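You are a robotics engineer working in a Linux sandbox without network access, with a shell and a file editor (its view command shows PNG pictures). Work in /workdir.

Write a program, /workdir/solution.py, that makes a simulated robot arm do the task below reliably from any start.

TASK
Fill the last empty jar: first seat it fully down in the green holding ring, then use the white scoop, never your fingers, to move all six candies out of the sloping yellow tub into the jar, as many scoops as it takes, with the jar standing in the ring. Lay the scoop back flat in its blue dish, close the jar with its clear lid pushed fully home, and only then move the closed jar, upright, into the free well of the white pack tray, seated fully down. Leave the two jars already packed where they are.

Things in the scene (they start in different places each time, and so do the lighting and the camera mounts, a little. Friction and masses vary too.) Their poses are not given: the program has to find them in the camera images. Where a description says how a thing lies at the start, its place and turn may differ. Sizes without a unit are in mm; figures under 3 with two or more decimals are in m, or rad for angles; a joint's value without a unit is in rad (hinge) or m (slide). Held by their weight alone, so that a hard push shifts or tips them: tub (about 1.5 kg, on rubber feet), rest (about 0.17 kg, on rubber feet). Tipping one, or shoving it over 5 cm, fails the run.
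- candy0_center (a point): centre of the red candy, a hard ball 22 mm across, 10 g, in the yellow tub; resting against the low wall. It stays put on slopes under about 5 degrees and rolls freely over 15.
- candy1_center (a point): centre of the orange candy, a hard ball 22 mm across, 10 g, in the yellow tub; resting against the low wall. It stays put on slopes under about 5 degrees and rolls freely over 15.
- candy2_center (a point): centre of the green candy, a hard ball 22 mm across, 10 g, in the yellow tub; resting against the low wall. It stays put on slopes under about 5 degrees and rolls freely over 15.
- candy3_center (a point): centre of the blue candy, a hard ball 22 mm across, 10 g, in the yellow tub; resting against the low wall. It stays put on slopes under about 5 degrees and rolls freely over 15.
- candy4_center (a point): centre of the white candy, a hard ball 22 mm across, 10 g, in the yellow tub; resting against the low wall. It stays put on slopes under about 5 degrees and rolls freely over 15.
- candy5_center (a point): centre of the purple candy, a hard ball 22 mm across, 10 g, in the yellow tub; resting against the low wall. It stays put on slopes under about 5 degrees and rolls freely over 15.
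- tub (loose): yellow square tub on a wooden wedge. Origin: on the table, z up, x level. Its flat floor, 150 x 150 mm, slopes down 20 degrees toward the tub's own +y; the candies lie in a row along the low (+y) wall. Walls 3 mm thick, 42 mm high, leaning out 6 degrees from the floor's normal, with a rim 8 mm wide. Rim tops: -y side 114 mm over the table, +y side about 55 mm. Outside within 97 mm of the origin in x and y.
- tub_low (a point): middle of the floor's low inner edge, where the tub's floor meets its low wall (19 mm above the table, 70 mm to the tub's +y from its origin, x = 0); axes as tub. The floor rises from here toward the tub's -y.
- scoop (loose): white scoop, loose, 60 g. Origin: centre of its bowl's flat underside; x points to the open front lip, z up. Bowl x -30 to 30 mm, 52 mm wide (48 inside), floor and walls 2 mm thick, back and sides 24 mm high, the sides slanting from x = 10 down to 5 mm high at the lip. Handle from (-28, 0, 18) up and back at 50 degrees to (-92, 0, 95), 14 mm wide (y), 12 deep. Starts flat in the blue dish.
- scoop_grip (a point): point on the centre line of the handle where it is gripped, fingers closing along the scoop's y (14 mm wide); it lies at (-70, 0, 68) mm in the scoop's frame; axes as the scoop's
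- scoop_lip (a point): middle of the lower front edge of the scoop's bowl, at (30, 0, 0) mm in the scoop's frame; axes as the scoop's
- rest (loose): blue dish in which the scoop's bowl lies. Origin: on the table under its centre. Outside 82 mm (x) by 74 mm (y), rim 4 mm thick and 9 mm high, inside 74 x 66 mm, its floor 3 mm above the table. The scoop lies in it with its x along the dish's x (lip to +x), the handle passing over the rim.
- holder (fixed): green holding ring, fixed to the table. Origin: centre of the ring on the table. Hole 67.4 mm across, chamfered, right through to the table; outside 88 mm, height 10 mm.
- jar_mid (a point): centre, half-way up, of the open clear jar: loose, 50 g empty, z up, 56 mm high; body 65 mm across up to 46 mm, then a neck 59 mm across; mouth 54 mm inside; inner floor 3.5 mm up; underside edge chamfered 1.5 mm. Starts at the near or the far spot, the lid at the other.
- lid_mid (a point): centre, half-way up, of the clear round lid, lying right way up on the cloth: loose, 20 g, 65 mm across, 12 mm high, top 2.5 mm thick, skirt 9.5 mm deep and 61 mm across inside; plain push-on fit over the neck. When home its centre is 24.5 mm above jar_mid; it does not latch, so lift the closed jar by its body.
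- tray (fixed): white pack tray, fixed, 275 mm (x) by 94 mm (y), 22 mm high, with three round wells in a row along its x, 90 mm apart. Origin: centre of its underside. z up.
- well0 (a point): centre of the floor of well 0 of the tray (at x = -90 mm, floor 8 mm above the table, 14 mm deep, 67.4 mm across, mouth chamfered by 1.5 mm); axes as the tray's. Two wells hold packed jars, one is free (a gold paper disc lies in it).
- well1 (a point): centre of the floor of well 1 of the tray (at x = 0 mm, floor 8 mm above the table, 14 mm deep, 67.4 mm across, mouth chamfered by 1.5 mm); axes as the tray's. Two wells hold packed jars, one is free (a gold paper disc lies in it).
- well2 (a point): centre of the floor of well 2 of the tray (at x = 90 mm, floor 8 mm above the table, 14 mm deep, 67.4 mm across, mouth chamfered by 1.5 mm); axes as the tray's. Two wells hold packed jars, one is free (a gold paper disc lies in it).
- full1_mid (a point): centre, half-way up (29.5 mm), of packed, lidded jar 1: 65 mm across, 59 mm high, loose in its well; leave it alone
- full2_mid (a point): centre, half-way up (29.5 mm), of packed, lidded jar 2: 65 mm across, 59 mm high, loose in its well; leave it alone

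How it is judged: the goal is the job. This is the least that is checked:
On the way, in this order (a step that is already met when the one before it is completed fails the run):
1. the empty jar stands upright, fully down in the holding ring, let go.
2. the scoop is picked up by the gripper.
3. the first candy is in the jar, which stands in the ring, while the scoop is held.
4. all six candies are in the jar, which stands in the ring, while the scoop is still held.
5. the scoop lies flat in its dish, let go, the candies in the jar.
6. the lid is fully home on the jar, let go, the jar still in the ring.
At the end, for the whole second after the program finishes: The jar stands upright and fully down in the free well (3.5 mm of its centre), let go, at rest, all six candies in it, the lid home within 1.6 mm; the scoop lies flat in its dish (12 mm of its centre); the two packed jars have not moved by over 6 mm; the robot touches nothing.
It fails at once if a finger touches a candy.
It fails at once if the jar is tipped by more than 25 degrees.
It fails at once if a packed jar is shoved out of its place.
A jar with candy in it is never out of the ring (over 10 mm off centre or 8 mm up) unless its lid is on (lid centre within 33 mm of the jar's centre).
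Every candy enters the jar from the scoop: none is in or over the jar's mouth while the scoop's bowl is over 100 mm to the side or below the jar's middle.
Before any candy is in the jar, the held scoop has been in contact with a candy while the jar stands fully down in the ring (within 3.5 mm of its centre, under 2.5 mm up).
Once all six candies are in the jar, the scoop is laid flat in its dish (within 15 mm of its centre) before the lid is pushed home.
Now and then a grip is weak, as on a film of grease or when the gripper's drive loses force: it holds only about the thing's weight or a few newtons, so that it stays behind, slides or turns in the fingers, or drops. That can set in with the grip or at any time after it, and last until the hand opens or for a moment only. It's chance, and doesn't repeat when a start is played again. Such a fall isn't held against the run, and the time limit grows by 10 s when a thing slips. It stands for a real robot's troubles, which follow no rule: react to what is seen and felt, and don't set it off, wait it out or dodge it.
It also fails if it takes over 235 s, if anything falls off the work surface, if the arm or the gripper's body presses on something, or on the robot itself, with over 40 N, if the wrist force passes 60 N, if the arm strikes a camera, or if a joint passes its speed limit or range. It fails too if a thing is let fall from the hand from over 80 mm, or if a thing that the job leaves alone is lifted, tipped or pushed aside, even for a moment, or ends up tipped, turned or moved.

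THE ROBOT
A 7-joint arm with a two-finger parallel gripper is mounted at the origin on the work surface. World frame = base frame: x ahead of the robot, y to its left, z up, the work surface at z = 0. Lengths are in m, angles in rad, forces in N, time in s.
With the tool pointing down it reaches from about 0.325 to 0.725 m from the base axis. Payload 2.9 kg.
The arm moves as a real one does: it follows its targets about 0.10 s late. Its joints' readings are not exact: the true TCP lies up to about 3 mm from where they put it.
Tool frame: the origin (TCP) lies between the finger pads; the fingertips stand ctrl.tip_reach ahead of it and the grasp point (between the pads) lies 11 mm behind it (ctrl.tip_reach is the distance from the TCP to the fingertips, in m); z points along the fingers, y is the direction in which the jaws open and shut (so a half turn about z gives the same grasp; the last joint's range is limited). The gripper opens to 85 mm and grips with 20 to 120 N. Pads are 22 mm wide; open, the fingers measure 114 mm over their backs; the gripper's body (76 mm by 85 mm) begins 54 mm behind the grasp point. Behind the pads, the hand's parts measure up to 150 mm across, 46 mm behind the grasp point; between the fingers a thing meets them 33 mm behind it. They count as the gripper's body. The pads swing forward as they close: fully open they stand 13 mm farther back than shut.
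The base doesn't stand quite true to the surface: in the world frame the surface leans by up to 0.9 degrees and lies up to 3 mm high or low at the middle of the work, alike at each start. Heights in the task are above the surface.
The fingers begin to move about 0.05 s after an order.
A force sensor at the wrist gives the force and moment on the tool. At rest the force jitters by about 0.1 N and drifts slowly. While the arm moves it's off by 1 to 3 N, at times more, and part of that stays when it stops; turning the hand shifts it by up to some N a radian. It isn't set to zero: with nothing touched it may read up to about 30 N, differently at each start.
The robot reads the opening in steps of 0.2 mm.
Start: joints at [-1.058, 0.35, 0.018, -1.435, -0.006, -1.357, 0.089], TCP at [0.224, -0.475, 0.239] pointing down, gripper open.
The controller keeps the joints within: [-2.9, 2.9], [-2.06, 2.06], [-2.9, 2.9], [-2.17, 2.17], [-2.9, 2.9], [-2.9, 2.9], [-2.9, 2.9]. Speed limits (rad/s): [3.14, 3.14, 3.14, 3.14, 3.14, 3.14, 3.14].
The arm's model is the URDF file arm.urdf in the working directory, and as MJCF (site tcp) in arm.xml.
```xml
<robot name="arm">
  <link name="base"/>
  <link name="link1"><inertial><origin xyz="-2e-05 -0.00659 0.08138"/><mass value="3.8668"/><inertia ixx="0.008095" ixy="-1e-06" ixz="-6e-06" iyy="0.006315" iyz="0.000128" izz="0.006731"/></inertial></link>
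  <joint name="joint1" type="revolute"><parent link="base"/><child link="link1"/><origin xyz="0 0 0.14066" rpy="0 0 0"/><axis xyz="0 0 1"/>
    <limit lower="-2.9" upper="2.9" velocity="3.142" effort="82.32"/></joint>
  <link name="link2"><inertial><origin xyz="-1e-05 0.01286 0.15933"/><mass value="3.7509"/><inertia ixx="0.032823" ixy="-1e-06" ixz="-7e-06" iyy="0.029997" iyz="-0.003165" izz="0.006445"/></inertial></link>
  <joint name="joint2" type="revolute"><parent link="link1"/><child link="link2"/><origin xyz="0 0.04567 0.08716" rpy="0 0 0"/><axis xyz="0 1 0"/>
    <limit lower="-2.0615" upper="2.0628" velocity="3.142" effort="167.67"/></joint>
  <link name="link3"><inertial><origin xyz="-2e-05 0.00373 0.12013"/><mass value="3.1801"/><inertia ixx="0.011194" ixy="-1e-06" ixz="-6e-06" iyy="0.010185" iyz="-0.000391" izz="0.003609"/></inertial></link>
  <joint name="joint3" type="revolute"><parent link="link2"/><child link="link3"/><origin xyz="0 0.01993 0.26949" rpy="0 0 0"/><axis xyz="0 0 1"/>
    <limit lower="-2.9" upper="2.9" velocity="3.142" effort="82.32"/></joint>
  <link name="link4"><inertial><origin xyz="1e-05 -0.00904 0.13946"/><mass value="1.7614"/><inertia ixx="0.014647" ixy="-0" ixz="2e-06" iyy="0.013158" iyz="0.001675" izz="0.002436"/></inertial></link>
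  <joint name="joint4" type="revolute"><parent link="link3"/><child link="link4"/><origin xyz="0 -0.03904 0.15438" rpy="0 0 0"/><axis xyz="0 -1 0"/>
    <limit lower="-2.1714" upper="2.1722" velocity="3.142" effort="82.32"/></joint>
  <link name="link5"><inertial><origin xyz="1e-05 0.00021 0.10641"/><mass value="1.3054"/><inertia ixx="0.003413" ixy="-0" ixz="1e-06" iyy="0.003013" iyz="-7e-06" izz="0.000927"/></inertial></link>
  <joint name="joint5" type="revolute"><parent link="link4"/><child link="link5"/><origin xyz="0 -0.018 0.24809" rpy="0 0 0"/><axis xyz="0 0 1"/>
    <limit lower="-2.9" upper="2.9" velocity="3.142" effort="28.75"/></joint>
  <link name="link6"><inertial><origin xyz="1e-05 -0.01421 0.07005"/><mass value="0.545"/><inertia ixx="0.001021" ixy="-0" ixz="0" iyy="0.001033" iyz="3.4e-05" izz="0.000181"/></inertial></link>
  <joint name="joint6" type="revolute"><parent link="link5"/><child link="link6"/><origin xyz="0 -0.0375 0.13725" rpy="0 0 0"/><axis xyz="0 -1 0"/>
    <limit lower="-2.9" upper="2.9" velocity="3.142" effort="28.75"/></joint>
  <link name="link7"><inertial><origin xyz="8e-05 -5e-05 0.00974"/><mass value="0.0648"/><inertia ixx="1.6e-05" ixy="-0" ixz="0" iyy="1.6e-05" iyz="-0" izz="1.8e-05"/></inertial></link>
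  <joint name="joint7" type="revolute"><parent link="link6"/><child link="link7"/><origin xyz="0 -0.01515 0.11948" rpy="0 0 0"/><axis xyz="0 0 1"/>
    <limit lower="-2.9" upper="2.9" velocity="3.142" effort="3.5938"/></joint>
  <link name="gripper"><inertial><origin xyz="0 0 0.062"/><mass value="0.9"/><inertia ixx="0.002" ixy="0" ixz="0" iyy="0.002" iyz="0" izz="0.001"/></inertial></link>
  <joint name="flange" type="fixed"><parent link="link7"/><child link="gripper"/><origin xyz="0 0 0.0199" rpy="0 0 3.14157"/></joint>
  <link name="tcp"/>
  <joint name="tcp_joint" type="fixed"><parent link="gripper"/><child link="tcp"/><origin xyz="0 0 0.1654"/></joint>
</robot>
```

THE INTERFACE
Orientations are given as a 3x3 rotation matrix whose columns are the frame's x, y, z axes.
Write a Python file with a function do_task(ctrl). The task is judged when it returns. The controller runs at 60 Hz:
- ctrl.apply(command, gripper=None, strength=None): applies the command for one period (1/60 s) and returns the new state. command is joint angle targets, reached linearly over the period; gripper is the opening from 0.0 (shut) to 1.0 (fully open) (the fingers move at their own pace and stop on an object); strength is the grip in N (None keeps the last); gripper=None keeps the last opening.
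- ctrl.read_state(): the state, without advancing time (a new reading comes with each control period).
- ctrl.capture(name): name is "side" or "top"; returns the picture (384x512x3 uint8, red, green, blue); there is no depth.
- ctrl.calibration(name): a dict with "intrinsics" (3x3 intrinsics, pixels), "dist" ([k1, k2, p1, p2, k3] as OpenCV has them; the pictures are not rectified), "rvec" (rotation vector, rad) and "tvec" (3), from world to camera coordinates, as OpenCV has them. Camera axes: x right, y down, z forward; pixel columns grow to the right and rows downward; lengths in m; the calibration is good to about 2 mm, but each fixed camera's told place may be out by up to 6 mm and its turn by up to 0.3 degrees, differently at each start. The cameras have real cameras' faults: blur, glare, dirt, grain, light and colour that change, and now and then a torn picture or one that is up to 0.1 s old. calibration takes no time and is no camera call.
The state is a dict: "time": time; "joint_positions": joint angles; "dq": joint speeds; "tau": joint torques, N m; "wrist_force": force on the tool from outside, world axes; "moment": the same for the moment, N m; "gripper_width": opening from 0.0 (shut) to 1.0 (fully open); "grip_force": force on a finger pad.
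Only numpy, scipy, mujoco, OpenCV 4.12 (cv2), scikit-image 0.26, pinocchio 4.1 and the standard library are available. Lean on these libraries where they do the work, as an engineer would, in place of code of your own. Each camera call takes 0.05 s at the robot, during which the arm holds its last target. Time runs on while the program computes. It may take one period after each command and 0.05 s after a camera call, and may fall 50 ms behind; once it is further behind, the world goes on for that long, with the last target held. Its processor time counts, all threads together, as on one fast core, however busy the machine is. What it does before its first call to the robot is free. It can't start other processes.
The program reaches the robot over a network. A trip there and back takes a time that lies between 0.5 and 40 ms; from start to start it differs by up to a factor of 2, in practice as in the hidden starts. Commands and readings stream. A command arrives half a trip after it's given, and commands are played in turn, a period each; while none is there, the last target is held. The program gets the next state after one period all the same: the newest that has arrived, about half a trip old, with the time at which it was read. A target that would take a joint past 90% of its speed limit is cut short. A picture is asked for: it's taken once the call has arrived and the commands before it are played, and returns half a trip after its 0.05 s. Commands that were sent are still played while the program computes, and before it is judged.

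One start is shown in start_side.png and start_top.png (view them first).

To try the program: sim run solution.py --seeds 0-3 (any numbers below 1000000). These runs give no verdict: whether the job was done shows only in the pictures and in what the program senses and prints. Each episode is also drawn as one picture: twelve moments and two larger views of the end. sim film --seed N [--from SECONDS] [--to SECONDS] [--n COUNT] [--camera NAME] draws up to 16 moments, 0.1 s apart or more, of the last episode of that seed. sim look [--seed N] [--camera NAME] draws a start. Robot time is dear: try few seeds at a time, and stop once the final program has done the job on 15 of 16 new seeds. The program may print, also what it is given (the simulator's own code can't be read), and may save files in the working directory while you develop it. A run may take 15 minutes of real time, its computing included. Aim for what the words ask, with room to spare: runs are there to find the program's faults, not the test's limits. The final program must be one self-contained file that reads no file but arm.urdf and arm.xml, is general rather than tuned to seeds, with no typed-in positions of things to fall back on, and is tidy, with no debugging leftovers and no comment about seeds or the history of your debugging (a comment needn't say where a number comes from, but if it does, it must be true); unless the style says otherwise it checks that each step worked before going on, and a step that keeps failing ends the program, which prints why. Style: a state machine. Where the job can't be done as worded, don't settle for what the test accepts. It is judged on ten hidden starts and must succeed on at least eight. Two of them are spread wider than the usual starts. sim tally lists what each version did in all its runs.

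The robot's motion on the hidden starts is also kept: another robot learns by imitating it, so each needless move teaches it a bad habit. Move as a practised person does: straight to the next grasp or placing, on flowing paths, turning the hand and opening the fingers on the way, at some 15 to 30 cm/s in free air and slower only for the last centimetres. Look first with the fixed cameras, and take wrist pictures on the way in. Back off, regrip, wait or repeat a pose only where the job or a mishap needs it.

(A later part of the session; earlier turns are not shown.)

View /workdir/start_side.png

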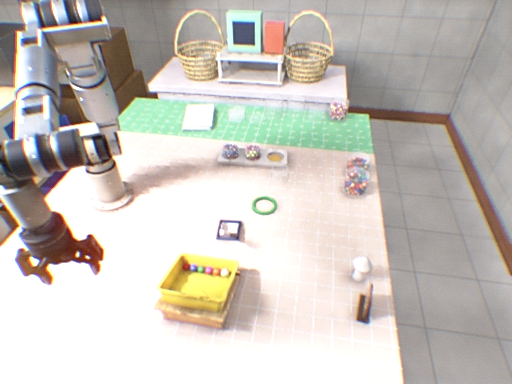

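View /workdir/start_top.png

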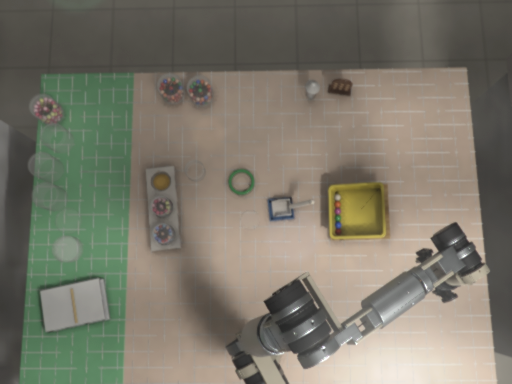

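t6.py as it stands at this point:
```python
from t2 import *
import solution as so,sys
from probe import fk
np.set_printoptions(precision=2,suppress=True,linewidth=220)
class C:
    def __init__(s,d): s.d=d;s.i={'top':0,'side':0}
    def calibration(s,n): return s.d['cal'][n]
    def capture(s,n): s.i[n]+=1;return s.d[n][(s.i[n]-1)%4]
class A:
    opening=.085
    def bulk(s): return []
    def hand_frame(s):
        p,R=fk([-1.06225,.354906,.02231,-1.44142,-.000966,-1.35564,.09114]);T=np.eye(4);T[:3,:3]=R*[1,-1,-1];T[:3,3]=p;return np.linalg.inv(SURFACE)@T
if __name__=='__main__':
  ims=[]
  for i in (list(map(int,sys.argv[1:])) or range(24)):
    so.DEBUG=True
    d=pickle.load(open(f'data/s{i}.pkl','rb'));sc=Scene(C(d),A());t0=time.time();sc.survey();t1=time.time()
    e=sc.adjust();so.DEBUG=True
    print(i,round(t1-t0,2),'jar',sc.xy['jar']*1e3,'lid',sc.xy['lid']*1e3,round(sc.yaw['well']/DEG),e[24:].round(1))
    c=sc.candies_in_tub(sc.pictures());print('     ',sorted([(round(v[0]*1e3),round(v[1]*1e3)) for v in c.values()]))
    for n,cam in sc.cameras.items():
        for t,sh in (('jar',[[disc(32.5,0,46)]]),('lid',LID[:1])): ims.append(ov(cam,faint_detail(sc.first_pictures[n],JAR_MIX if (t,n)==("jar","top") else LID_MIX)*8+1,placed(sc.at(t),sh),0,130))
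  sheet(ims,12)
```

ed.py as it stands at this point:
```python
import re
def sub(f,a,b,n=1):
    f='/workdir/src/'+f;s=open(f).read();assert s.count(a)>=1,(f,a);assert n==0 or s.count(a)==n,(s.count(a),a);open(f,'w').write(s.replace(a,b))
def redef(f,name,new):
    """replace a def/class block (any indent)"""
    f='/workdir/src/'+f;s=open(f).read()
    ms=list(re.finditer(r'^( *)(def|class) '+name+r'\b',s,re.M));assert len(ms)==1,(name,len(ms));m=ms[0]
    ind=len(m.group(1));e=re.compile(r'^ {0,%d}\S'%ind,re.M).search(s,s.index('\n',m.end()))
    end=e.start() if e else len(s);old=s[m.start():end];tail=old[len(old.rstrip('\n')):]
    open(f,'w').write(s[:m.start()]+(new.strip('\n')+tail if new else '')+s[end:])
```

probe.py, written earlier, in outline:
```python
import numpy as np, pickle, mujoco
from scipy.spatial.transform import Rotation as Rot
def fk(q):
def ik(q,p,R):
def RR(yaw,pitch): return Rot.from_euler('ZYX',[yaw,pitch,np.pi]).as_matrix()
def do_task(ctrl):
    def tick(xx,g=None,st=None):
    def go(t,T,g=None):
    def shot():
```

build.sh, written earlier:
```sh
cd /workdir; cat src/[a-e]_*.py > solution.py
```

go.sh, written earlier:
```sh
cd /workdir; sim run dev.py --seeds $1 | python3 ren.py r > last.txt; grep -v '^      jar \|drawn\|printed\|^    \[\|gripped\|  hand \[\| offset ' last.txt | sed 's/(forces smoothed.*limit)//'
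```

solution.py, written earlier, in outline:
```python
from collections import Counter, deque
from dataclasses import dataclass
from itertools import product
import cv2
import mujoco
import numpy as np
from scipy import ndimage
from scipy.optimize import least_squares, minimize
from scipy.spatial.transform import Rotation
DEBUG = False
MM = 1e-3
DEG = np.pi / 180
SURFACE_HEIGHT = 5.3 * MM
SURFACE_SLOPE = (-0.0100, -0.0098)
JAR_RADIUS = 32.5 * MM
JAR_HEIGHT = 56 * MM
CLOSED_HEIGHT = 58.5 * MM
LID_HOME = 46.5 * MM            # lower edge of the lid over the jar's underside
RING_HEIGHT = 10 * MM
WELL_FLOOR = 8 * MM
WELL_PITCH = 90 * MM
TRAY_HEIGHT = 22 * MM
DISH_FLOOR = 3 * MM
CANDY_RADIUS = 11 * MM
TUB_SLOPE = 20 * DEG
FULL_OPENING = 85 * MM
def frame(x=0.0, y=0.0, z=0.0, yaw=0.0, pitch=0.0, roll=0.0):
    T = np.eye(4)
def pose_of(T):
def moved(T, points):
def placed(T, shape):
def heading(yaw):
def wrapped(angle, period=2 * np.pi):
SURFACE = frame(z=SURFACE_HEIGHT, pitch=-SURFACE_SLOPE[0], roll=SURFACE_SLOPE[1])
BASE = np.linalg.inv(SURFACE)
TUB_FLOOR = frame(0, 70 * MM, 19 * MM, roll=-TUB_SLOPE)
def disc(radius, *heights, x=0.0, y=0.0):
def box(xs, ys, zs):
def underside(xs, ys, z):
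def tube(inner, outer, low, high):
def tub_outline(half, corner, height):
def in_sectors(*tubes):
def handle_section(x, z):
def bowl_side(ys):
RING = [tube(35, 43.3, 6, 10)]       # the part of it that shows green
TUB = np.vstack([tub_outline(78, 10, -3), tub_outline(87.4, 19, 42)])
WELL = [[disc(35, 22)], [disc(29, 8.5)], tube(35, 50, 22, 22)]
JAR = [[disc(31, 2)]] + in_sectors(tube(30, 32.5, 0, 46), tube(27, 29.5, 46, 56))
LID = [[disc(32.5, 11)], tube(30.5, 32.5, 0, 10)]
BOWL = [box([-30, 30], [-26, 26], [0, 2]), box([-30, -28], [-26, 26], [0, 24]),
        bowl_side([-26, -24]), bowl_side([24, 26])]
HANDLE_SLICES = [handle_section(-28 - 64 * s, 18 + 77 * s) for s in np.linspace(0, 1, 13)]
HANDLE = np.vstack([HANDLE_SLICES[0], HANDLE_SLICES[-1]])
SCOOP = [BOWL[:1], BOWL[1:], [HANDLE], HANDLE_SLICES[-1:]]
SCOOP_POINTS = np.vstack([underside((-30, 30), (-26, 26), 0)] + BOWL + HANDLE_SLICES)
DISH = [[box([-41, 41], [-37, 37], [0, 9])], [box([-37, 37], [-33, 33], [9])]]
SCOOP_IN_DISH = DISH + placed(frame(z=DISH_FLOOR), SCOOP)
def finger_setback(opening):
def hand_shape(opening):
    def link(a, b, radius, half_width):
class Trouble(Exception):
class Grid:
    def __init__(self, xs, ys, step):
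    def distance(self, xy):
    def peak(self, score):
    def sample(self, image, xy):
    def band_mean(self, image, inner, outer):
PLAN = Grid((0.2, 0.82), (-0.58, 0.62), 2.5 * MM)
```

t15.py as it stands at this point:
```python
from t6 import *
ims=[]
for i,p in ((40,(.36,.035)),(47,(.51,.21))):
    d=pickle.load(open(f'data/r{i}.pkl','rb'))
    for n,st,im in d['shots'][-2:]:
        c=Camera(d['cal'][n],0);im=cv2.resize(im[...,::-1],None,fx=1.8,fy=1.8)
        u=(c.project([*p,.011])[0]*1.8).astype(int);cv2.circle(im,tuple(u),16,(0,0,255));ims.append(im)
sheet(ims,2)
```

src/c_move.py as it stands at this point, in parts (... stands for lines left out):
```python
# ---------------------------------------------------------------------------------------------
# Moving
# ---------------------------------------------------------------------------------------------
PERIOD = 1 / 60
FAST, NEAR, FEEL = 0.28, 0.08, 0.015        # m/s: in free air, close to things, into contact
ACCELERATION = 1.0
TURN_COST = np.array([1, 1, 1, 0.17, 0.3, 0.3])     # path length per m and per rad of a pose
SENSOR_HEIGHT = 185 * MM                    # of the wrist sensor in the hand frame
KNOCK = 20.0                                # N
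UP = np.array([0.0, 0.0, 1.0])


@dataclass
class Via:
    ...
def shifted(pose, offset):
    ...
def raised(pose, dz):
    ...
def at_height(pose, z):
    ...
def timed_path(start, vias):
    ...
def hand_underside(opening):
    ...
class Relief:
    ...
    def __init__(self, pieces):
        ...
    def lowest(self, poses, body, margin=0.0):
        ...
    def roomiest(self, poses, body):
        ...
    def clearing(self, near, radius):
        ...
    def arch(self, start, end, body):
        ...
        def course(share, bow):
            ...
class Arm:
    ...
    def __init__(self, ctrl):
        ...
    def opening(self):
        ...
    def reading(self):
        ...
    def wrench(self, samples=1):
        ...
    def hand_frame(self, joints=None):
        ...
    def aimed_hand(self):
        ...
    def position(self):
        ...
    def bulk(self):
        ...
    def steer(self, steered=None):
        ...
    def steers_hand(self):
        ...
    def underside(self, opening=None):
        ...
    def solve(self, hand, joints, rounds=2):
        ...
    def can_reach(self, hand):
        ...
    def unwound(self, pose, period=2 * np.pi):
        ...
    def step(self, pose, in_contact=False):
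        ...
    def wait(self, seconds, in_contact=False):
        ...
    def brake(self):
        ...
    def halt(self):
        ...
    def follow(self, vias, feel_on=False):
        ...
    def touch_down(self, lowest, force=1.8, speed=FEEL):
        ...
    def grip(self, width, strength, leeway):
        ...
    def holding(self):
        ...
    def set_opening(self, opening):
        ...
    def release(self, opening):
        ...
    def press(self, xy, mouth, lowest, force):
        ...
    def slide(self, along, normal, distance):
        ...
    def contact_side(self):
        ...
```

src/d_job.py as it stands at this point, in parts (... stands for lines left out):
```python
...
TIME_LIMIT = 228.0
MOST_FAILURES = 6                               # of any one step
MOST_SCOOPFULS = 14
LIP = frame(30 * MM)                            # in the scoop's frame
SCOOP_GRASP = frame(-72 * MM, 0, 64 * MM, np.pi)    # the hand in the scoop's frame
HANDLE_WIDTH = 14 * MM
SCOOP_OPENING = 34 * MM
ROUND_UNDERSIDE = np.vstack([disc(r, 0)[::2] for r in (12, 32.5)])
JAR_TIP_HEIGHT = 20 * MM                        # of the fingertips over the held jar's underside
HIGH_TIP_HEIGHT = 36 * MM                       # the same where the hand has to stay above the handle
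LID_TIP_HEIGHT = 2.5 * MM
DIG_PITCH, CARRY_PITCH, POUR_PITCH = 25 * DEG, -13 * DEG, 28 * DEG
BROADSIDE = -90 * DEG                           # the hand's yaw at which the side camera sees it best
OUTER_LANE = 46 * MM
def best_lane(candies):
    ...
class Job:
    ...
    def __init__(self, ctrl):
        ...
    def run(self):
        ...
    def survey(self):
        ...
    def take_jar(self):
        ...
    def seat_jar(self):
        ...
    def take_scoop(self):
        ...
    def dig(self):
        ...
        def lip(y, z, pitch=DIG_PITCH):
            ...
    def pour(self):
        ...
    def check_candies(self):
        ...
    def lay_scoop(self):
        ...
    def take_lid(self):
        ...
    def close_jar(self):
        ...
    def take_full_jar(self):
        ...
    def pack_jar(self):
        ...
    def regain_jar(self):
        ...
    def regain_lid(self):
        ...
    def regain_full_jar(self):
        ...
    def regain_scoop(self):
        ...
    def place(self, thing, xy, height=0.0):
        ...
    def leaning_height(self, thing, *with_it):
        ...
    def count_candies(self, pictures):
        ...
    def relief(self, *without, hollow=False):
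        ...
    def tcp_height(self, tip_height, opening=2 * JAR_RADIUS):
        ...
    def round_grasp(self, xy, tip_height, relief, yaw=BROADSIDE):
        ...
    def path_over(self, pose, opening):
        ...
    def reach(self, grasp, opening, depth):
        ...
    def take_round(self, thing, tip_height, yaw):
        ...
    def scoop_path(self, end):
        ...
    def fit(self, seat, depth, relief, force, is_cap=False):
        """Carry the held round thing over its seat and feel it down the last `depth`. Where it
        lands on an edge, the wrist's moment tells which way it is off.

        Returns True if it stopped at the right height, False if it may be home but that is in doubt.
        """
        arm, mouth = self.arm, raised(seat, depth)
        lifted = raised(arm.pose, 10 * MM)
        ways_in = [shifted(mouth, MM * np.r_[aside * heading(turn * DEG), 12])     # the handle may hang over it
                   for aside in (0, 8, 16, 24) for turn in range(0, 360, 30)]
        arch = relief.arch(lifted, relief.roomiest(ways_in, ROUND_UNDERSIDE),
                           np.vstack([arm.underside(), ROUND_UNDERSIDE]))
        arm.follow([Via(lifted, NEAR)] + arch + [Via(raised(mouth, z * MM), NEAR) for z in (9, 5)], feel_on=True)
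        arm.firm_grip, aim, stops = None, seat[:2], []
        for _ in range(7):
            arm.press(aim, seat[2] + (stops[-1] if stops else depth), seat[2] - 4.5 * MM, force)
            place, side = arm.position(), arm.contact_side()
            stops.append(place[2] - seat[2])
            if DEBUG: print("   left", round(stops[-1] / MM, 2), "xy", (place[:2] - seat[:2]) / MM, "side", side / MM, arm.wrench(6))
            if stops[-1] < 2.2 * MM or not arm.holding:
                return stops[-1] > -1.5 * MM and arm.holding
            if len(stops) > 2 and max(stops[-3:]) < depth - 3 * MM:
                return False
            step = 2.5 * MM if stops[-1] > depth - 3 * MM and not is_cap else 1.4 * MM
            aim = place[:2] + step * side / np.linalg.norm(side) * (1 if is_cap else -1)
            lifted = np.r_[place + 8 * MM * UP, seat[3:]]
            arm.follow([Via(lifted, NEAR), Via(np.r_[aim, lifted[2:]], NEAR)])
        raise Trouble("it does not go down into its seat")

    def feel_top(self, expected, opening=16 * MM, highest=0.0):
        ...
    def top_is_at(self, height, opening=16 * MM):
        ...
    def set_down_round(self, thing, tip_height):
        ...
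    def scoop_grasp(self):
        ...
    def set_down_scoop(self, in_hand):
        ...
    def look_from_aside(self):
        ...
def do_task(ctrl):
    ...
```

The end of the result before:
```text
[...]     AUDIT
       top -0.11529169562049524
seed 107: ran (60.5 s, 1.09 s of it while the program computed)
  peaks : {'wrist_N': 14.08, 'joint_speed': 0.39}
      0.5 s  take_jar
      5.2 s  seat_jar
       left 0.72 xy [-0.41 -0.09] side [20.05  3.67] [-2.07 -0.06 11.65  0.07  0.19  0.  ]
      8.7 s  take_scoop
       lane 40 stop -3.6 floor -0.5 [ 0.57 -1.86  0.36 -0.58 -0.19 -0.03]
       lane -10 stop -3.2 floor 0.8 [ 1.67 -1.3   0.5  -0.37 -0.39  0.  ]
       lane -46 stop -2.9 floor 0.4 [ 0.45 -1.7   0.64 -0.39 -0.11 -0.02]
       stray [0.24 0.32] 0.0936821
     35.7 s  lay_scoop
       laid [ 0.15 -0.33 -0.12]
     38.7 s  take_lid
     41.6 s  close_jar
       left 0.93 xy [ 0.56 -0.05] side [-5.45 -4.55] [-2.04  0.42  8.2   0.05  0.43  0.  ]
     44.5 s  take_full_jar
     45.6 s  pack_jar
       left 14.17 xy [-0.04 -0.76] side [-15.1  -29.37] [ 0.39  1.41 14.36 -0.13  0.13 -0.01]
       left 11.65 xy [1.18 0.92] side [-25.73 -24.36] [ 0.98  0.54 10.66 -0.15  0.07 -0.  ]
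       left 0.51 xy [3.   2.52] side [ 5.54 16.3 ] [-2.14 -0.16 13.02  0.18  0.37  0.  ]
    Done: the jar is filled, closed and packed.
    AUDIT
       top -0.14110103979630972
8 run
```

```bash
cd /workdir && export OMP_NUM_THREADS=1 OPENBLAS_NUM_THREADS=1; cat > au.py <<'E'
from t6 import *
ims=[]
for i in map(int,sys.argv[1:]):
    d=pickle.load(open(f'data/r{i}.pkl','rb'));xy=d['scene']['xy']
    for n,t,h,z in (('top','well',19,.025),('side','well',19,.035),('top','dish',45,0)):
        c=Camera(d['cal'][n],.005*(n=='side'));c.tweak=d['scene']['tweak'][n]
        P=c.develop([s[2] for s in d['shots'][-6:] if s[0]==n]);u=c.project([*xy[t],z])[0]
        im=cv2.resize(cv2.getRectSubPix(P,(2*h,2*h),tuple(map(float,u))),(300,300),interpolation=cv2.INTER_CUBIC)
        im=(np.maximum(im[...,::-1],0)**.8*190).clip(0,255).astype(np.uint8).copy();cv2.putText(im,str(i),(5,20),0,.6,(0,0,0),2);ims.append(im)
sheet(ims,6)
E
python3 au.py 100 101 102 103 104 105 106 107 65 39
cat > e1.py <<'E'
from ed import *
f='c_move.py'
redef(f,'press','''    def press(self, xy, mouth, lowest, force, ledge=None, toward_edge=False):
        """Sink over xy, giving way sideways, until something bears `force`. Above the height
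        `mouth` it waits for the arm's sway to die down. What it meets above the height `ledge` is
        an edge, which the wrist's moment locates: it glides away from that, or toward it."""
        borne, glided, aim, edge, held = 0, 0, np.array(xy), np.zeros(2), self.holding
        for count in range(360):
            push, place = self.wrench(2)[:3], self.position()
            sideways = np.sign(push[:2]) * np.clip(np.abs(push[:2]) - 1.5, 0, 8) * 0.8 * MM
            aim += sideways * PERIOD
            error = aim - place[:2]
            free = push[2] < 1.5 and not sideways.any()
            caught = ledge is not None and place[2] > ledge and push[2] > 2 and glided < 130
            sink = FEEL if push[2] < 1.5 else ((4 if caught else force) - push[2]) * 0.4 * MM
            if caught:
                edge = 0.85 * edge + self.contact_side() * push[2] ** 2
                way = edge / np.linalg.norm(edge) * (1 if toward_edge else -1)
                sideways, aim, glided = sideways + GLIDE * way, place[:2] + 0.8 * MM * way, glided + 1
            elif free:
                sideways = np.clip(4 * error, -0.005, 0.005)
                if count < 70 and mouth + MM < self.pose[2] < mouth + 4 * MM:
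                    sink *= np.interp(np.linalg.norm(error), [0.5 * MM, 1.1 * MM], [1, 0.15])
            self.step(shifted(self.pose, np.r_[sideways, -sink] * PERIOD), in_contact=not free or place[2] < mouth + MM)
            borne = borne + 1 if push[2] > 0.7 * force and not caught else 0
            if borne >= 8 or self.pose[2] < lowest or self.holding != held:
                break
        if DEBUG and glided: print("   glided", glided, "of", count)
''')
sub(f,'''FAST, NEAR, FEEL = 0.28, 0.08, 0.015        # m/s: in free air, close to things, into contact
''','''FAST, NEAR, FEEL = 0.28, 0.08, 0.015        # m/s: in free air, close to things, into contact
GLIDE = 0.007                               # m/s: off an edge
''')
sub('d_job.py','''            arm.press(aim, seat[2] + (stops[-1] if stops else depth), seat[2] - 4.5 * MM, force)
''','''            arm.press(aim, seat[2] + (stops[-1] if stops else depth), seat[2] - 4.5 * MM, force,
                      ledge=None if stops else seat[2] + 3 * MM, toward_edge=is_cap)
''')
E
python3 e1.py && sh build.sh
```

View /workdir/pics/b.png

```bash
cd /workdir && sed -i 's/s  survey/s  survey\\| lane \\|stray/' go.sh && sh go.sh 100,101,104,49
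```

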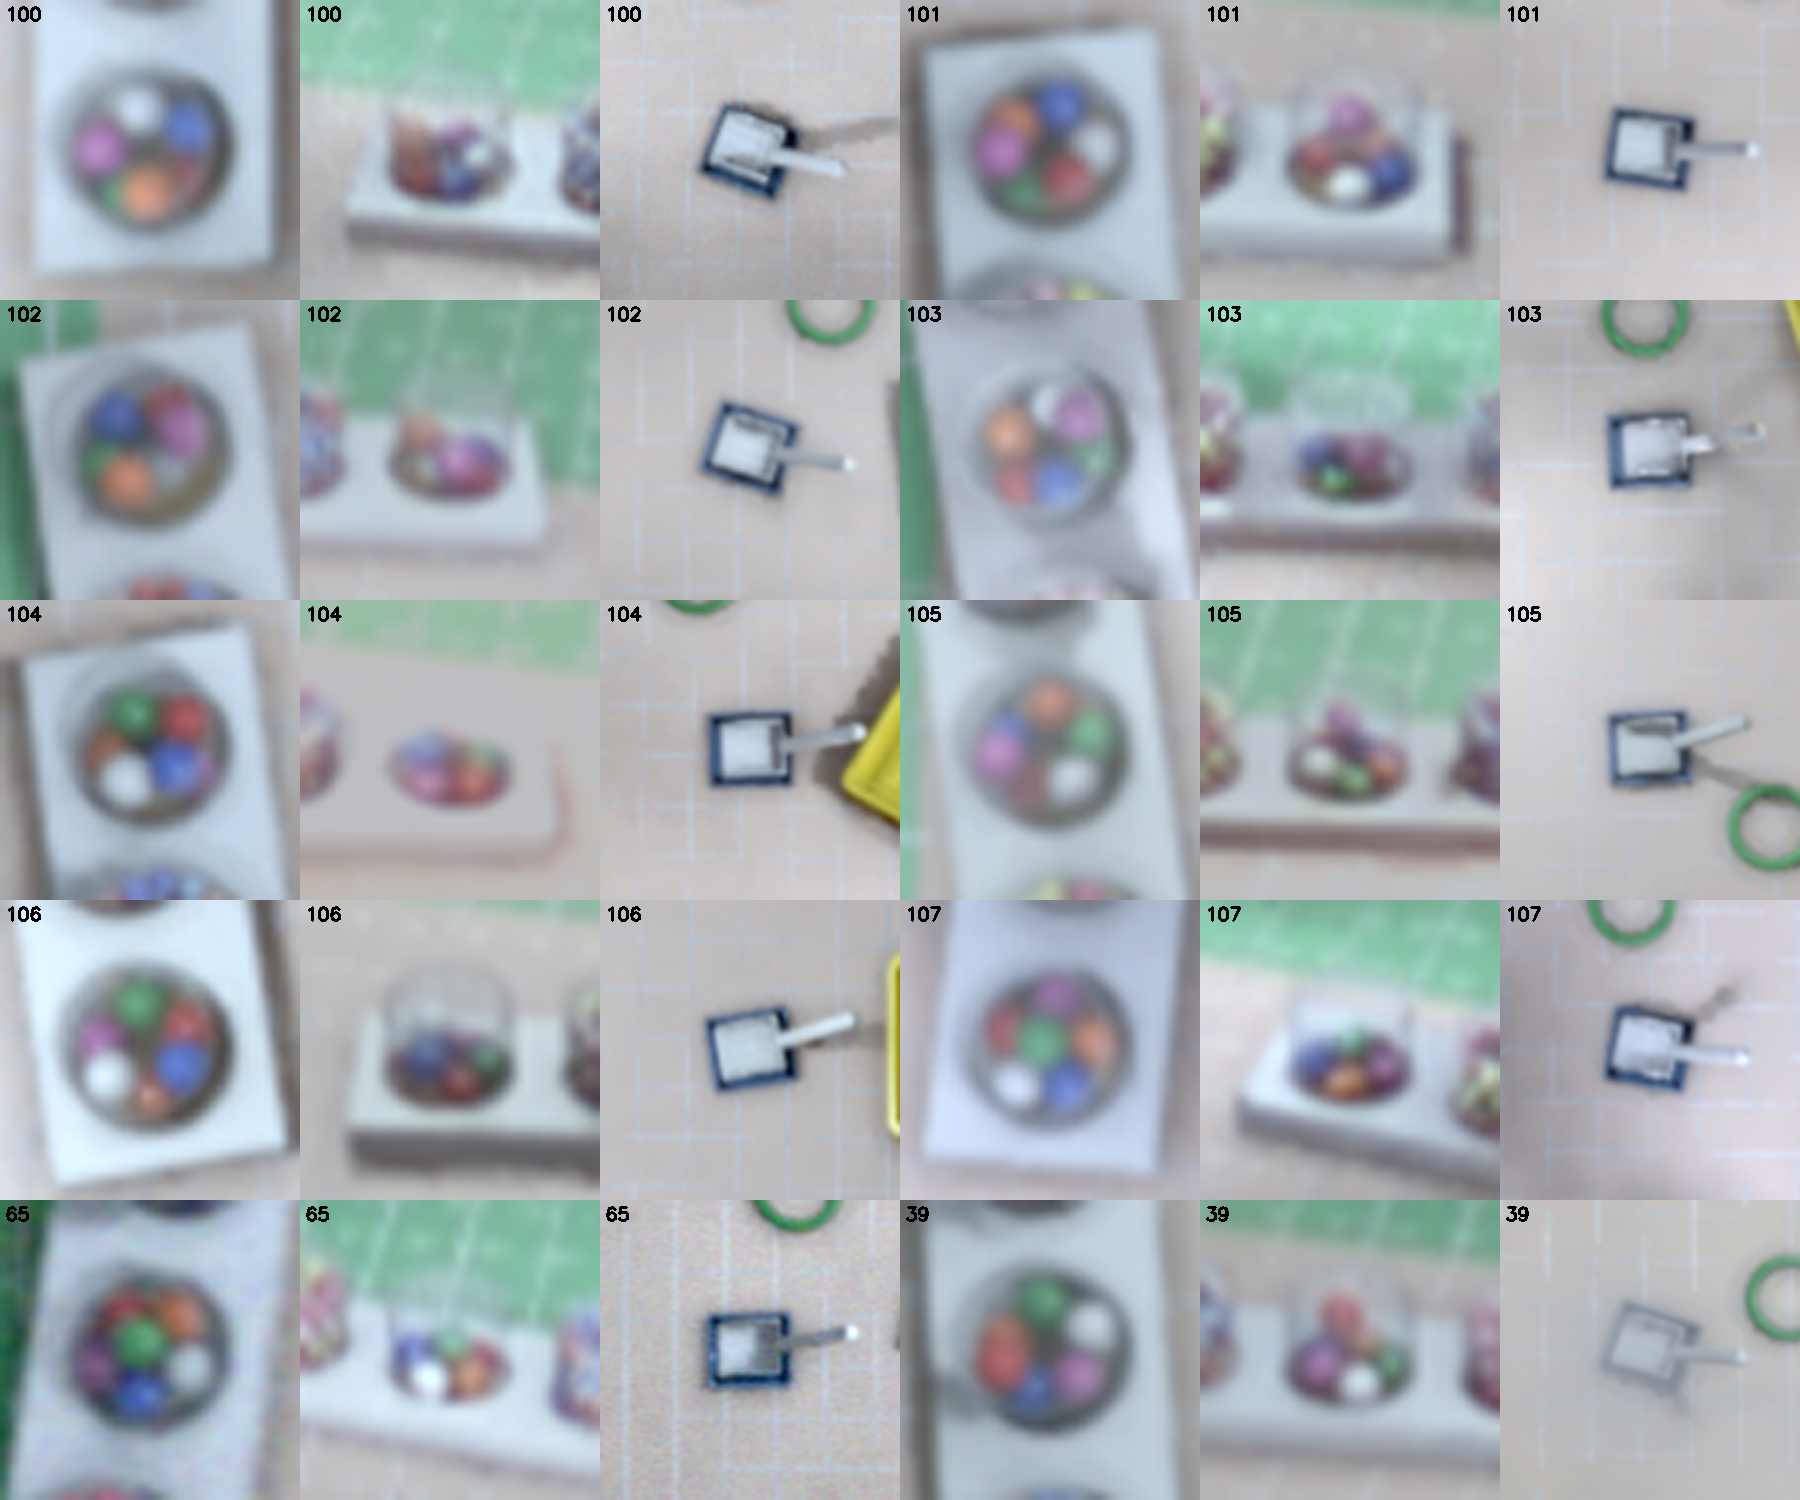

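```text
seed 100: ran (58.21 s, 1.09 s of it while the program computed)
  peaks : {'wrist_N': 11.62, 'joint_speed': 0.44}
      0.5 s  take_jar
      5.5 s  seat_jar
       glided 3 of 82
       left 0.81 xy [ 1.18 -0.68] side [19.36 -4.56] [-1.9   0.57  7.51  0.09  0.25  0.  ]
      8.3 s  take_scoop
     35.9 s  lay_scoop
       laid [-0.16 -0.3   0.46]
     38.9 s  take_lid
     41.4 s  close_jar
       left 1.02 xy [0.   0.19] side [23.03 -1.51] [-0.79  0.52  6.13  0.09  0.01 -0.01]
     44.6 s  take_full_jar
     45.8 s  pack_jar
       glided 28 of 149
       left 0.46 xy [2.4  0.25] side [ -7.7 -18.5] [ 0.94 -0.14 12.47 -0.26 -0.11 -0.08]
    Done: the jar is filled, closed and packed.
    AUDIT
       top -0.15101478876169971
seed 101: ran (60.63 s, 1.2 s of it while the program computed)
  peaks : {'wrist_N': 12.46, 'joint_speed': 0.33}
      0.5 s  take_jar
      5.0 s  seat_jar
       left 0.78 xy [ 1.12 -1.03] side [ 26.04 -10.07] [-1.87  1.3   6.21  0.22  0.23 -0.02]
      8.3 s  take_scoop
     33.0 s  lay_scoop
       laid [0.24 0.88 0.29]
     36.5 s  take_lid
     39.0 s  close_jar
       left 0.96 xy [0.03 0.04] side [13.62 -3.57] [-0.62  0.69  6.55  0.13  0.03 -0.  ]
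     42.7 s  take_full_jar
     43.9 s  pack_jar
       glided 130 of 231
       left 11.72 xy [ 5.46 -0.25] side [ 15.38 -27.74] [-1.56  1.89 11.06  0.09  0.14 -0.01]
       left 0.45 xy [4.23 0.63] side [-1.69 12.28] [-0.56 -0.13 10.4   0.1   0.13  0.  ]
    Done: the jar is filled, closed and packed.
    AUDIT
       top -0.11763315086470161
seed 104: ran (61.16 s, 1.13 s of it while the program computed)
  peaks : {'wrist_N': 10.41, 'joint_speed': 0.47}
      0.5 s  take_jar
      5.1 s  seat_jar
       glided 14 of 128
       left 0.72 xy [2.47 0.04] side [-32.04  -8.12] [ 0.9   0.69 10.29  0.06  0.13 -0.02]
      8.9 s  take_scoop
     36.2 s  lay_scoop
       laid [0.06 0.18 0.66]
     39.7 s  take_lid
     42.6 s  close_jar
       left 1.05 xy [ 0.08 -0.53] side [15.39  0.82] [-1.9   0.57  7.3   0.12  0.25  0.  ]
     45.7 s  take_full_jar
     46.8 s  pack_jar
       glided 116 of 248
       left 0.56 xy [5.13 1.09] side [12.77 -9.46] [-1.98 -0.57  8.36 -0.19  0.3  -0.03]
    Done: the jar is filled, closed and packed.
    AUDIT
       top -0.13320784590115098
seed 49: ran (63.78 s, 1.24 s of it while the program computed)
  peaks : {'wrist_N': 16.13, 'joint_speed': 0.47}
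      0.5 s  take_jar
      5.3 s  seat_jar
       left 0.69 xy [0.17 0.16] side [ 9.   -5.21] [-1.87  0.32  8.94  0.01  0.3  -0.01]
      8.5 s  take_scoop
       slip 11.2833 (0.012027400468384073, 97.48989343643188, 0.0015) 0.012976932084309133 50.84915578365326
             the grip is slipping
     11.4 s  regain_scoop
     11.9 s  take_scoop
     38.2 s  lay_scoop
       laid [ 0.9   0.01 -0.33]
     41.9 s  take_lid
     45.0 s  close_jar
       glided 42 of 131
       left 0.89 xy [3.02 1.89] side [-14.79  -1.81] [-3.13 -0.32 12.83 -0.08  0.77 -0.02]
     49.1 s  take_full_jar
     50.2 s  pack_jar
       glided 62 of 220
       left 0.37 xy [-3.93 -2.45] side [ -7.53 -13.41] [ 2.48  1.69 14.01  0.16 -0.41 -0.05]
    Done: the jar is filled, closed and packed.
    AUDIT
       top -0.1329464864038843
4 run
```

```bash
cd /workdir && export OMP_NUM_THREADS=1 OPENBLAS_NUM_THREADS=1; cat > tc.py <<'E'
import pickle,sys,numpy as np
from solution import *
from probe import fk
np.set_printoptions(precision=1,suppress=True,linewidth=200,threshold=100000)
D=pickle.load(open(f'data/r{sys.argv[1]}.pkl','rb'));a,b,k=float(sys.argv[2]),float(sys.argv[3]),int(sys.argv[4]);h=float(sys.argv[5])
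L=[l for l in D['log'] if a<=l[0]['time']<=b][::k];o=np.r_[L[0][1][:2],0]
def side(s,z):
    F=s['wrist_force']-z[:3];M=s['moment']-z[3:]+np.cross([0,0,h],F);return np.array([-M[1],M[0]])/max(F[2],1)*1e3*(F[2]>2)
print(np.array([np.r_[s['time']*10,(p[:3]-o)*1e3,(p[:3]-o+fk(s['joint_positions'])[0]-fk(q)[0])*1e3,s['wrist_force']-z[:3],side(s,z)] for s,p,z,q in L]))
E
python3 tc.py 101 45.9 49.7 6 .2065; python3 tc.py 104 48.9 53 6 .2065;  python3 tc.py 49 46.7 49 6 .189
```

```text
[[459.1   0.    0.   49.5   7.4 -27.1  48.    0.3  -0.2  -0.1  -0.    0. ]
 [460.1  -5.9  25.1  50.3  -0.7  -2.7  49.1  -0.1  -0.9  -1.4  -0.    0. ]
 [461.1 -10.6  44.8  49.3  -6.3  23.5  52.9   1.5   1.1  -1.3  -0.   -0. ]
 [462.1 -13.2  56.1  45.6 -12.1  48.6  53.    0.4  -0.4  -0.2  -0.    0. ]
 [463.1 -13.5  57.3  36.6 -15.7  61.2  48.6  -1.   -0.1   0.9   0.    0. ]
 [464.1 -13.5  57.3  29.2 -13.8  60.2  40.1   0.3  -1.    0.2  -0.    0. ]
 [465.1 -13.8  57.   26.8 -11.3  58.5  32.9  -0.1  -0.2   0.5   0.    0. ]
 [466.1 -14.3  57.   25.7 -11.5  55.5  28.7  -0.7  -0.4   0.4   0.    0. ]
 [467.1 -14.8  57.5  25.5 -11.3  52.8  26.9  -0.5  -0.4   0.2   0.    0. ]
 [468.1 -15.2  57.9  24.8 -12.4  53.6  26.3  -0.2  -0.1  -0.4   0.    0. ]
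 [469.1 -15.3  58.4  24.6 -14.2  56.7  25.3  -0.1  -0.5  -0.2   0.    0. ]
 [470.1 -14.9  58.3  24.3 -15.3  58.8  24.8  -0.2  -0.1  -0.    0.    0. ]
 [471.1 -14.4  57.8  24.  -16.4  60.1  23.9   0.2   0.2  -0.6  -0.   -0. ]
 [472.1 -13.9  57.3  23.8 -17.1  60.7  23.2  -0.1  -0.2   0.1   0.    0. ]
 [473.1 -13.4  56.8  23.6 -17.3  60.6  22.6  -0.3   0.1   0.2   0.    0. ]
 [474.1 -13.2  56.6  23.3 -16.5  59.2  22.4  -0.2   0.3   1.6  -0.    0. ]
 [475.1 -12.8  56.3  23.1 -15.2  57.5  22.4   0.2  -0.1   0.4  -0.    0. ]
 [476.1 -12.4  56.4  22.5 -13.8  56.3  22.5  -0.1   0.1   0.2   0.   -0. ]
 [477.1 -12.5  56.9  21.4 -12.4  55.3  22.4  -0.9   1.    2.8  49.4 -75.6]
 [478.1 -12.6  57.6  21.4 -12.3  55.1  22.4  -0.2   0.5   4.9   0.1 -38.6]
 [479.1 -12.6  58.3  21.5 -12.2  55.2  22.3  -1.7  -0.    6.7   5.7 -37.5]
 [480.1 -12.7  59.   21.6 -11.9  55.3  22.3  -1.1  -0.5   6.2   0.3 -34.6]
 [481.1 -12.7  59.7  21.7 -11.6  55.5  22.3  -1.2  -0.3   6.1   6.7 -37.3]
 [482.1 -12.8  60.4  21.8 -11.2  55.5  22.3  -1.2  -0.4   5.9   0.9 -28.3]
 [483.1 -12.8  61.1  21.8 -10.8  55.6  22.3  -1.2  -0.5   6.3  -2.  -29.7]
 [484.1 -12.9  61.8  21.9 -10.5  55.7  22.3  -0.9  -1.4   5.8   2.9 -27.8]
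 [485.1 -12.9  62.4  21.7 -11.   57.2  21.5   0.1   0.1  -0.5   0.   -0. ]
 [486.1 -12.5  62.   20.2 -12.3  59.6  20.7  -0.    0.2   0.    0.   -0. ]
 [487.1 -12.1  61.6  18.9 -11.9  61.   19.9   0.1  -0.9   2.6   0.1  25. ]
 [488.1 -11.9  62.1  18.9 -11.9  60.9  19.8  -0.2  -0.    5.2 -12.4  26.9]
 [489.1 -11.3  61.7  19.  -11.7  61.   19.7  -1.4  -2.1   7.4 -14.2  27.2]
 [490.1 -10.9  61.1  19.1 -11.3  61.4  19.8  -1.1  -1.2   6.7 -14.2  24.4]
 [491.1 -10.5  60.5  19.2 -11.1  61.5  19.8  -1.4  -1.5   6.4 -11.   38.4]
 [492.1 -10.2  59.9  19.3 -10.9  61.7  19.8  -1.2  -0.9   5.9  -6.1  28.3]
 [493.1 -10.   59.2  19.3 -10.8  61.7  19.8  -1.2  -1.    6.   -7.3  33.5]
 [494.1  -9.9  58.5  19.4 -10.8  61.7  19.8  -1.   -0.2   5.8  -6.1  28.1]
 [495.1  -9.7  57.8  19.5 -10.8  61.7  19.8  -1.    0.1   5.6  -5.3  27.2]
 [496.1  -9.5  57.2  19.6 -10.8  61.7  19.8  -0.9  -0.    5.7  -6.2  30.6]]
[[489.1   0.    0.   48.   -0.2 -13.5  54.4  -0.3   0.9  -0.7   0.   -0. ]
 [490.1  -0.1   3.9  39.9  -2.9   7.6  51.6  -1.8   2.9  -0.5   0.   -0. ]
 [491.1  -0.1   3.9  31.3  -3.2   8.2  42.8  -0.1  -0.9  -1.1   0.    0. ]
 [492.1  -0.    3.7  27.4   0.5   4.4  34.8   0.3  -0.3   0.3  -0.    0. ]
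 [493.1  -0.5   4.   25.9   3.2   0.8  30.3   0.4  -0.6   0.   -0.    0. ]
 [494.1  -0.8   4.4  25.2   3.4  -1.5  28.    0.3  -1.6  -0.1  -0.    0. ]
 [495.1  -1.2   4.8  24.8   1.2   2.2  26.4  -0.1  -0.5   0.1   0.    0. ]
 [496.1  -1.4   4.9  23.9  -0.7   4.9  25.4  -0.3   0.3   0.1   0.   -0. ]
 [497.1  -1.    4.5  23.7  -2.    7.1  24.5   0.1  -0.1  -0.3  -0.    0. ]
 [498.1  -0.5   4.   23.5  -3.1   8.6  23.7   0.   -0.2  -0.    0.    0. ]
 [499.1   0.    3.5  23.2  -3.    7.2  22.8   0.3  -0.1  -0.3  -0.   -0. ]
 [500.1   0.3   3.1  23.   -2.1   5.   22.5  -0.3   0.3   2.9 -14.1  32.6]
 [501.1   0.7   2.5  23.   -1.9   4.4  22.4  -0.5   0.8   4.2 -15.9   2.5]
 [502.1   1.2   2.1  23.   -1.9   4.3  22.4  -0.7   1.2   3.2 -13.9 -15.5]
 [503.1   1.9   2.1  22.9  -0.5   3.   22.4  -0.6   0.5   2.7 -13.2 -36.7]
 [504.1   2.3   2.6  22.9   1.2   2.1  22.4  -1.4   0.4   3.3  23.1 -47.8]
 [505.1   2.4   3.3  22.9   2.5   2.1  22.5  -0.9  -0.2   2.8  17.9 -27.1]
 [506.1   2.2   4.   22.8   2.9   2.2  22.5  -0.7  -0.3   2.1  13.4 -19.3]
 [507.1   2.1   4.5  22.7   3.1   2.2  22.5  -0.7  -0.1   1.9   0.   -0. ]
 [508.1   2.    4.7  22.5   3.2   2.2  22.5  -0.4  -0.4   2.2  -7.7 -20.3]
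 [509.1   1.9   5.3  22.4   3.2   2.2  22.5  -0.6  -0.5   2.5  -0.5 -20.5]
 [510.1   1.8   6.   22.3   3.4   2.3  22.5  -0.7  -0.4   2.7   4.6 -24.2]
 [511.1   1.7   6.7  22.3   3.6   2.4  22.4  -0.8  -0.8   2.9   2.3  -4.7]
 [512.1   1.7   7.4  22.2   3.7   2.8  22.4   0.3  -1.2   2.2 -13.6   8. ]
 [513.1   1.9   7.4  21.    2.4   5.5  21.6   0.2  -0.3   0.5  -0.    0. ]
 [514.1   2.4   6.9  19.5   2.2   7.6  20.7   0.9  -0.6   0.9  -0.   -0. ]
 [515.1   2.8   6.7  18.5   2.5   7.5  19.9  -0.3   0.3   3.5 -18.5  27.4]
 [516.1   3.5   6.6  18.5   2.5   7.4  19.8  -0.   -0.1   5.9 -18.1  22.1]
 [517.1   4.    6.2  18.6   2.7   7.5  19.7  -1.4  -0.9   7.4 -21.7  23.7]
 [518.1   4.5   5.7  18.7   3.    7.6  19.7  -1.9  -1.1   7.3 -20.   19.8]
 [519.1   4.9   5.1  18.9   3.3   7.8  19.7  -1.9  -1.2   7.1 -18.8  23.6]
 [520.1   5.3   4.6  19.    3.6   7.8  19.6  -2.2  -0.6   6.1  -5.4  27.2]
 [521.1   5.6   4.   19.1   3.8   7.8  19.6  -2.3  -0.9   6.2 -12.9  26.6]
 [522.1   5.9   3.4  19.1   3.8   7.8  19.6  -2.3  -0.8   5.8 -10.9  26.5]
 [523.1   6.1   2.8  18.9   4.    7.4  19.    0.1  -0.1  -0.1   0.   -0. ]
 [524.1   6.2   2.8  17.4   4.4   6.1  18.3  -0.3   0.4   0.1   0.   -0. ]
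 [525.1   6.1   3.2  15.9   4.9   4.4  17.3  -0.1   0.4   1.1  -0.   -0. ]
 [526.1   5.9   3.7  14.4   5.3   4.8  16.2  -0.3   0.3   0.6   0.   -0. ]
 [527.1   5.4   4.2  12.9   5.9   5.7  15.3  -0.2   0.    0.5  -0.   -0. ]
 [528.1   5.1   4.5  11.4   6.    5.8  14.4  -1.6   0.    0.9   0.   -0. ]
 [529.1   4.7   4.9   9.9   5.9   5.7  12.5  -0.6   0.2   0.3   0.   -0. ]]
[[467.1   0.    0.   62.9  -0.1   0.1  72.9  -1.4   4.9   0.3   0.   -0. ]
 [468.1  -0.3  -0.3  60.5   1.6   6.8  65.8  -0.3   3.5   0.4   0.   -0. ]
 [469.1  -0.5  -0.5  59.7   0.9   3.5  61.9  -0.    0.3  -0.8  -0.   -0. ]
 [470.1  -0.8  -0.9  59.2   0.6  -0.8  60.4   0.4  -0.6   0.5  -0.    0. ]
 [471.1  -0.9  -0.7  58.2  -0.1   0.   59.7  -0.    0.6  -0.1  -0.   -0. ]
 [472.1  -0.9  -0.6  56.7  -0.4  -0.3  58.6  -0.3   1.1   0.2   0.   -0. ]
 [473.1  -0.7  -0.3  55.2  -0.4  -1.4  57.   -0.3   0.5   1.3   0.   -0. ]
 [474.1  -0.2  -0.3  54.9   0.1  -2.   56.2  -0.5  -0.6   4.6  22.4  28.4]
 [475.1   0.3   0.2  55.    0.1  -2.   55.7  -0.2  -1.    6.7  20.6  22.4]
 [476.1   0.8   0.7  55.1   0.2  -1.9  55.4  -0.1  -1.3   8.4  19.   17.2]
 [477.1   1.3   1.2  55.3   0.1  -1.6  55.1  -0.4  -0.7   9.7  25.3  17.5]
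 [478.1   1.9   1.6  55.5   0.3  -1.1  55.   -0.6  -1.1   8.1  17.6  26.5]
 [479.1   2.4   2.1  55.6   0.6  -0.6  54.6  -0.1  -0.9   6.6  -1.8  31.1]
 [480.1   2.8   2.7  55.7   0.6  -0.2  54.6  -0.1  -0.3   5.5  -0.5  21.8]
 [481.1   3.    3.   54.7  -0.    0.7  53.2  -0.2  -0.1  -0.4   0.    0. ]
 [482.1   3.2   2.9  53.2   0.8   1.4  53.1   0.1  -0.2  -0.1  -0.    0. ]
 [483.1   3.2   2.5  51.7   1.1   1.7  52.3   0.4  -0.2  -0.6  -0.    0. ]
 [484.1   3.    2.2  50.2   1.8   1.8  51.3  -0.1  -0.8  -0.3  -0.    0. ]
 [485.1   2.6   1.7  48.7   2.5   1.9  50.4  -0.   -0.5   0.1  -0.    0. ]
 [486.1   2.1   1.2  47.2   3.5   2.1  49.8  -1.   -0.4   0.1  -0.   -0. ]
 [487.1   1.6   0.7  45.7   4.    2.2  48.9  -1.   -0.4   0.5  -0.   -0. ]
 [488.1   1.4   0.5  44.5   3.    1.9  47.5  -1.8  -0.5   6.6 -11.1   5.3]
 [489.1   1.3   0.5  44.6   3.    1.9  47.4  -3.2  -0.5  13.1 -14.1  -0.5]]
```

```bash
cd /workdir && export OMP_NUM_THREADS=1 OPENBLAS_NUM_THREADS=1; cat > t18.py <<'E'
import pickle,sys,numpy as np
from solution import *
from probe import fk
np.set_printoptions(precision=1,suppress=True,linewidth=200,threshold=100000)
R={}
for i in [31,39,40,47,49,65,71]+list(range(100,108)):
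    L=pickle.load(open(f'data/r{i}.pkl','rb'))['log'];P=np.array([l[1] for l in L]);V=np.diff(P,axis=0)*60
    feel=np.abs(V[:,2]+.015)<.0008;fast=np.linalg.norm(V[:,:2],axis=1)>.1;armed=False
    for k in range(len(V)-70):
        if fast[k] and fast[k-3]: armed=True;kf=k
        if armed and feel[k] and V[k-8,2]<-.03 and k-kf<90:
            armed=False
            e=[(fk(L[j][0]['joint_positions'])[0]-fk(L[k][3])[0])[:2]*1e3 for j in range(k,k+43,6)]
            R.setdefault('dig' if P[k,4]>.3 else 'press',[]).append(np.linalg.norm(e,axis=1))
for k,v in R.items(): print(k,len(v),'\n',np.percentile(v,[50,75,90],axis=0))
E
python3 t18.py
```

```text
press 68 
 [[2.1 2.1 1.5 0.9 1.  1.  1.2 1.2]
 [3.4 3.5 2.8 2.7 2.5 1.6 2.5 3.2]
 [6.3 6.2 4.6 4.5 4.  2.8 4.  5.9]]
dig 45 
 [[0.5 0.4 0.4 0.2 0.2 0.5 0.7 2.1]
 [1.2 2.  1.4 0.9 0.6 0.7 0.9 3. ]
 [1.8 3.1 1.9 2.  1.5 1.3 1.2 3.5]]
```

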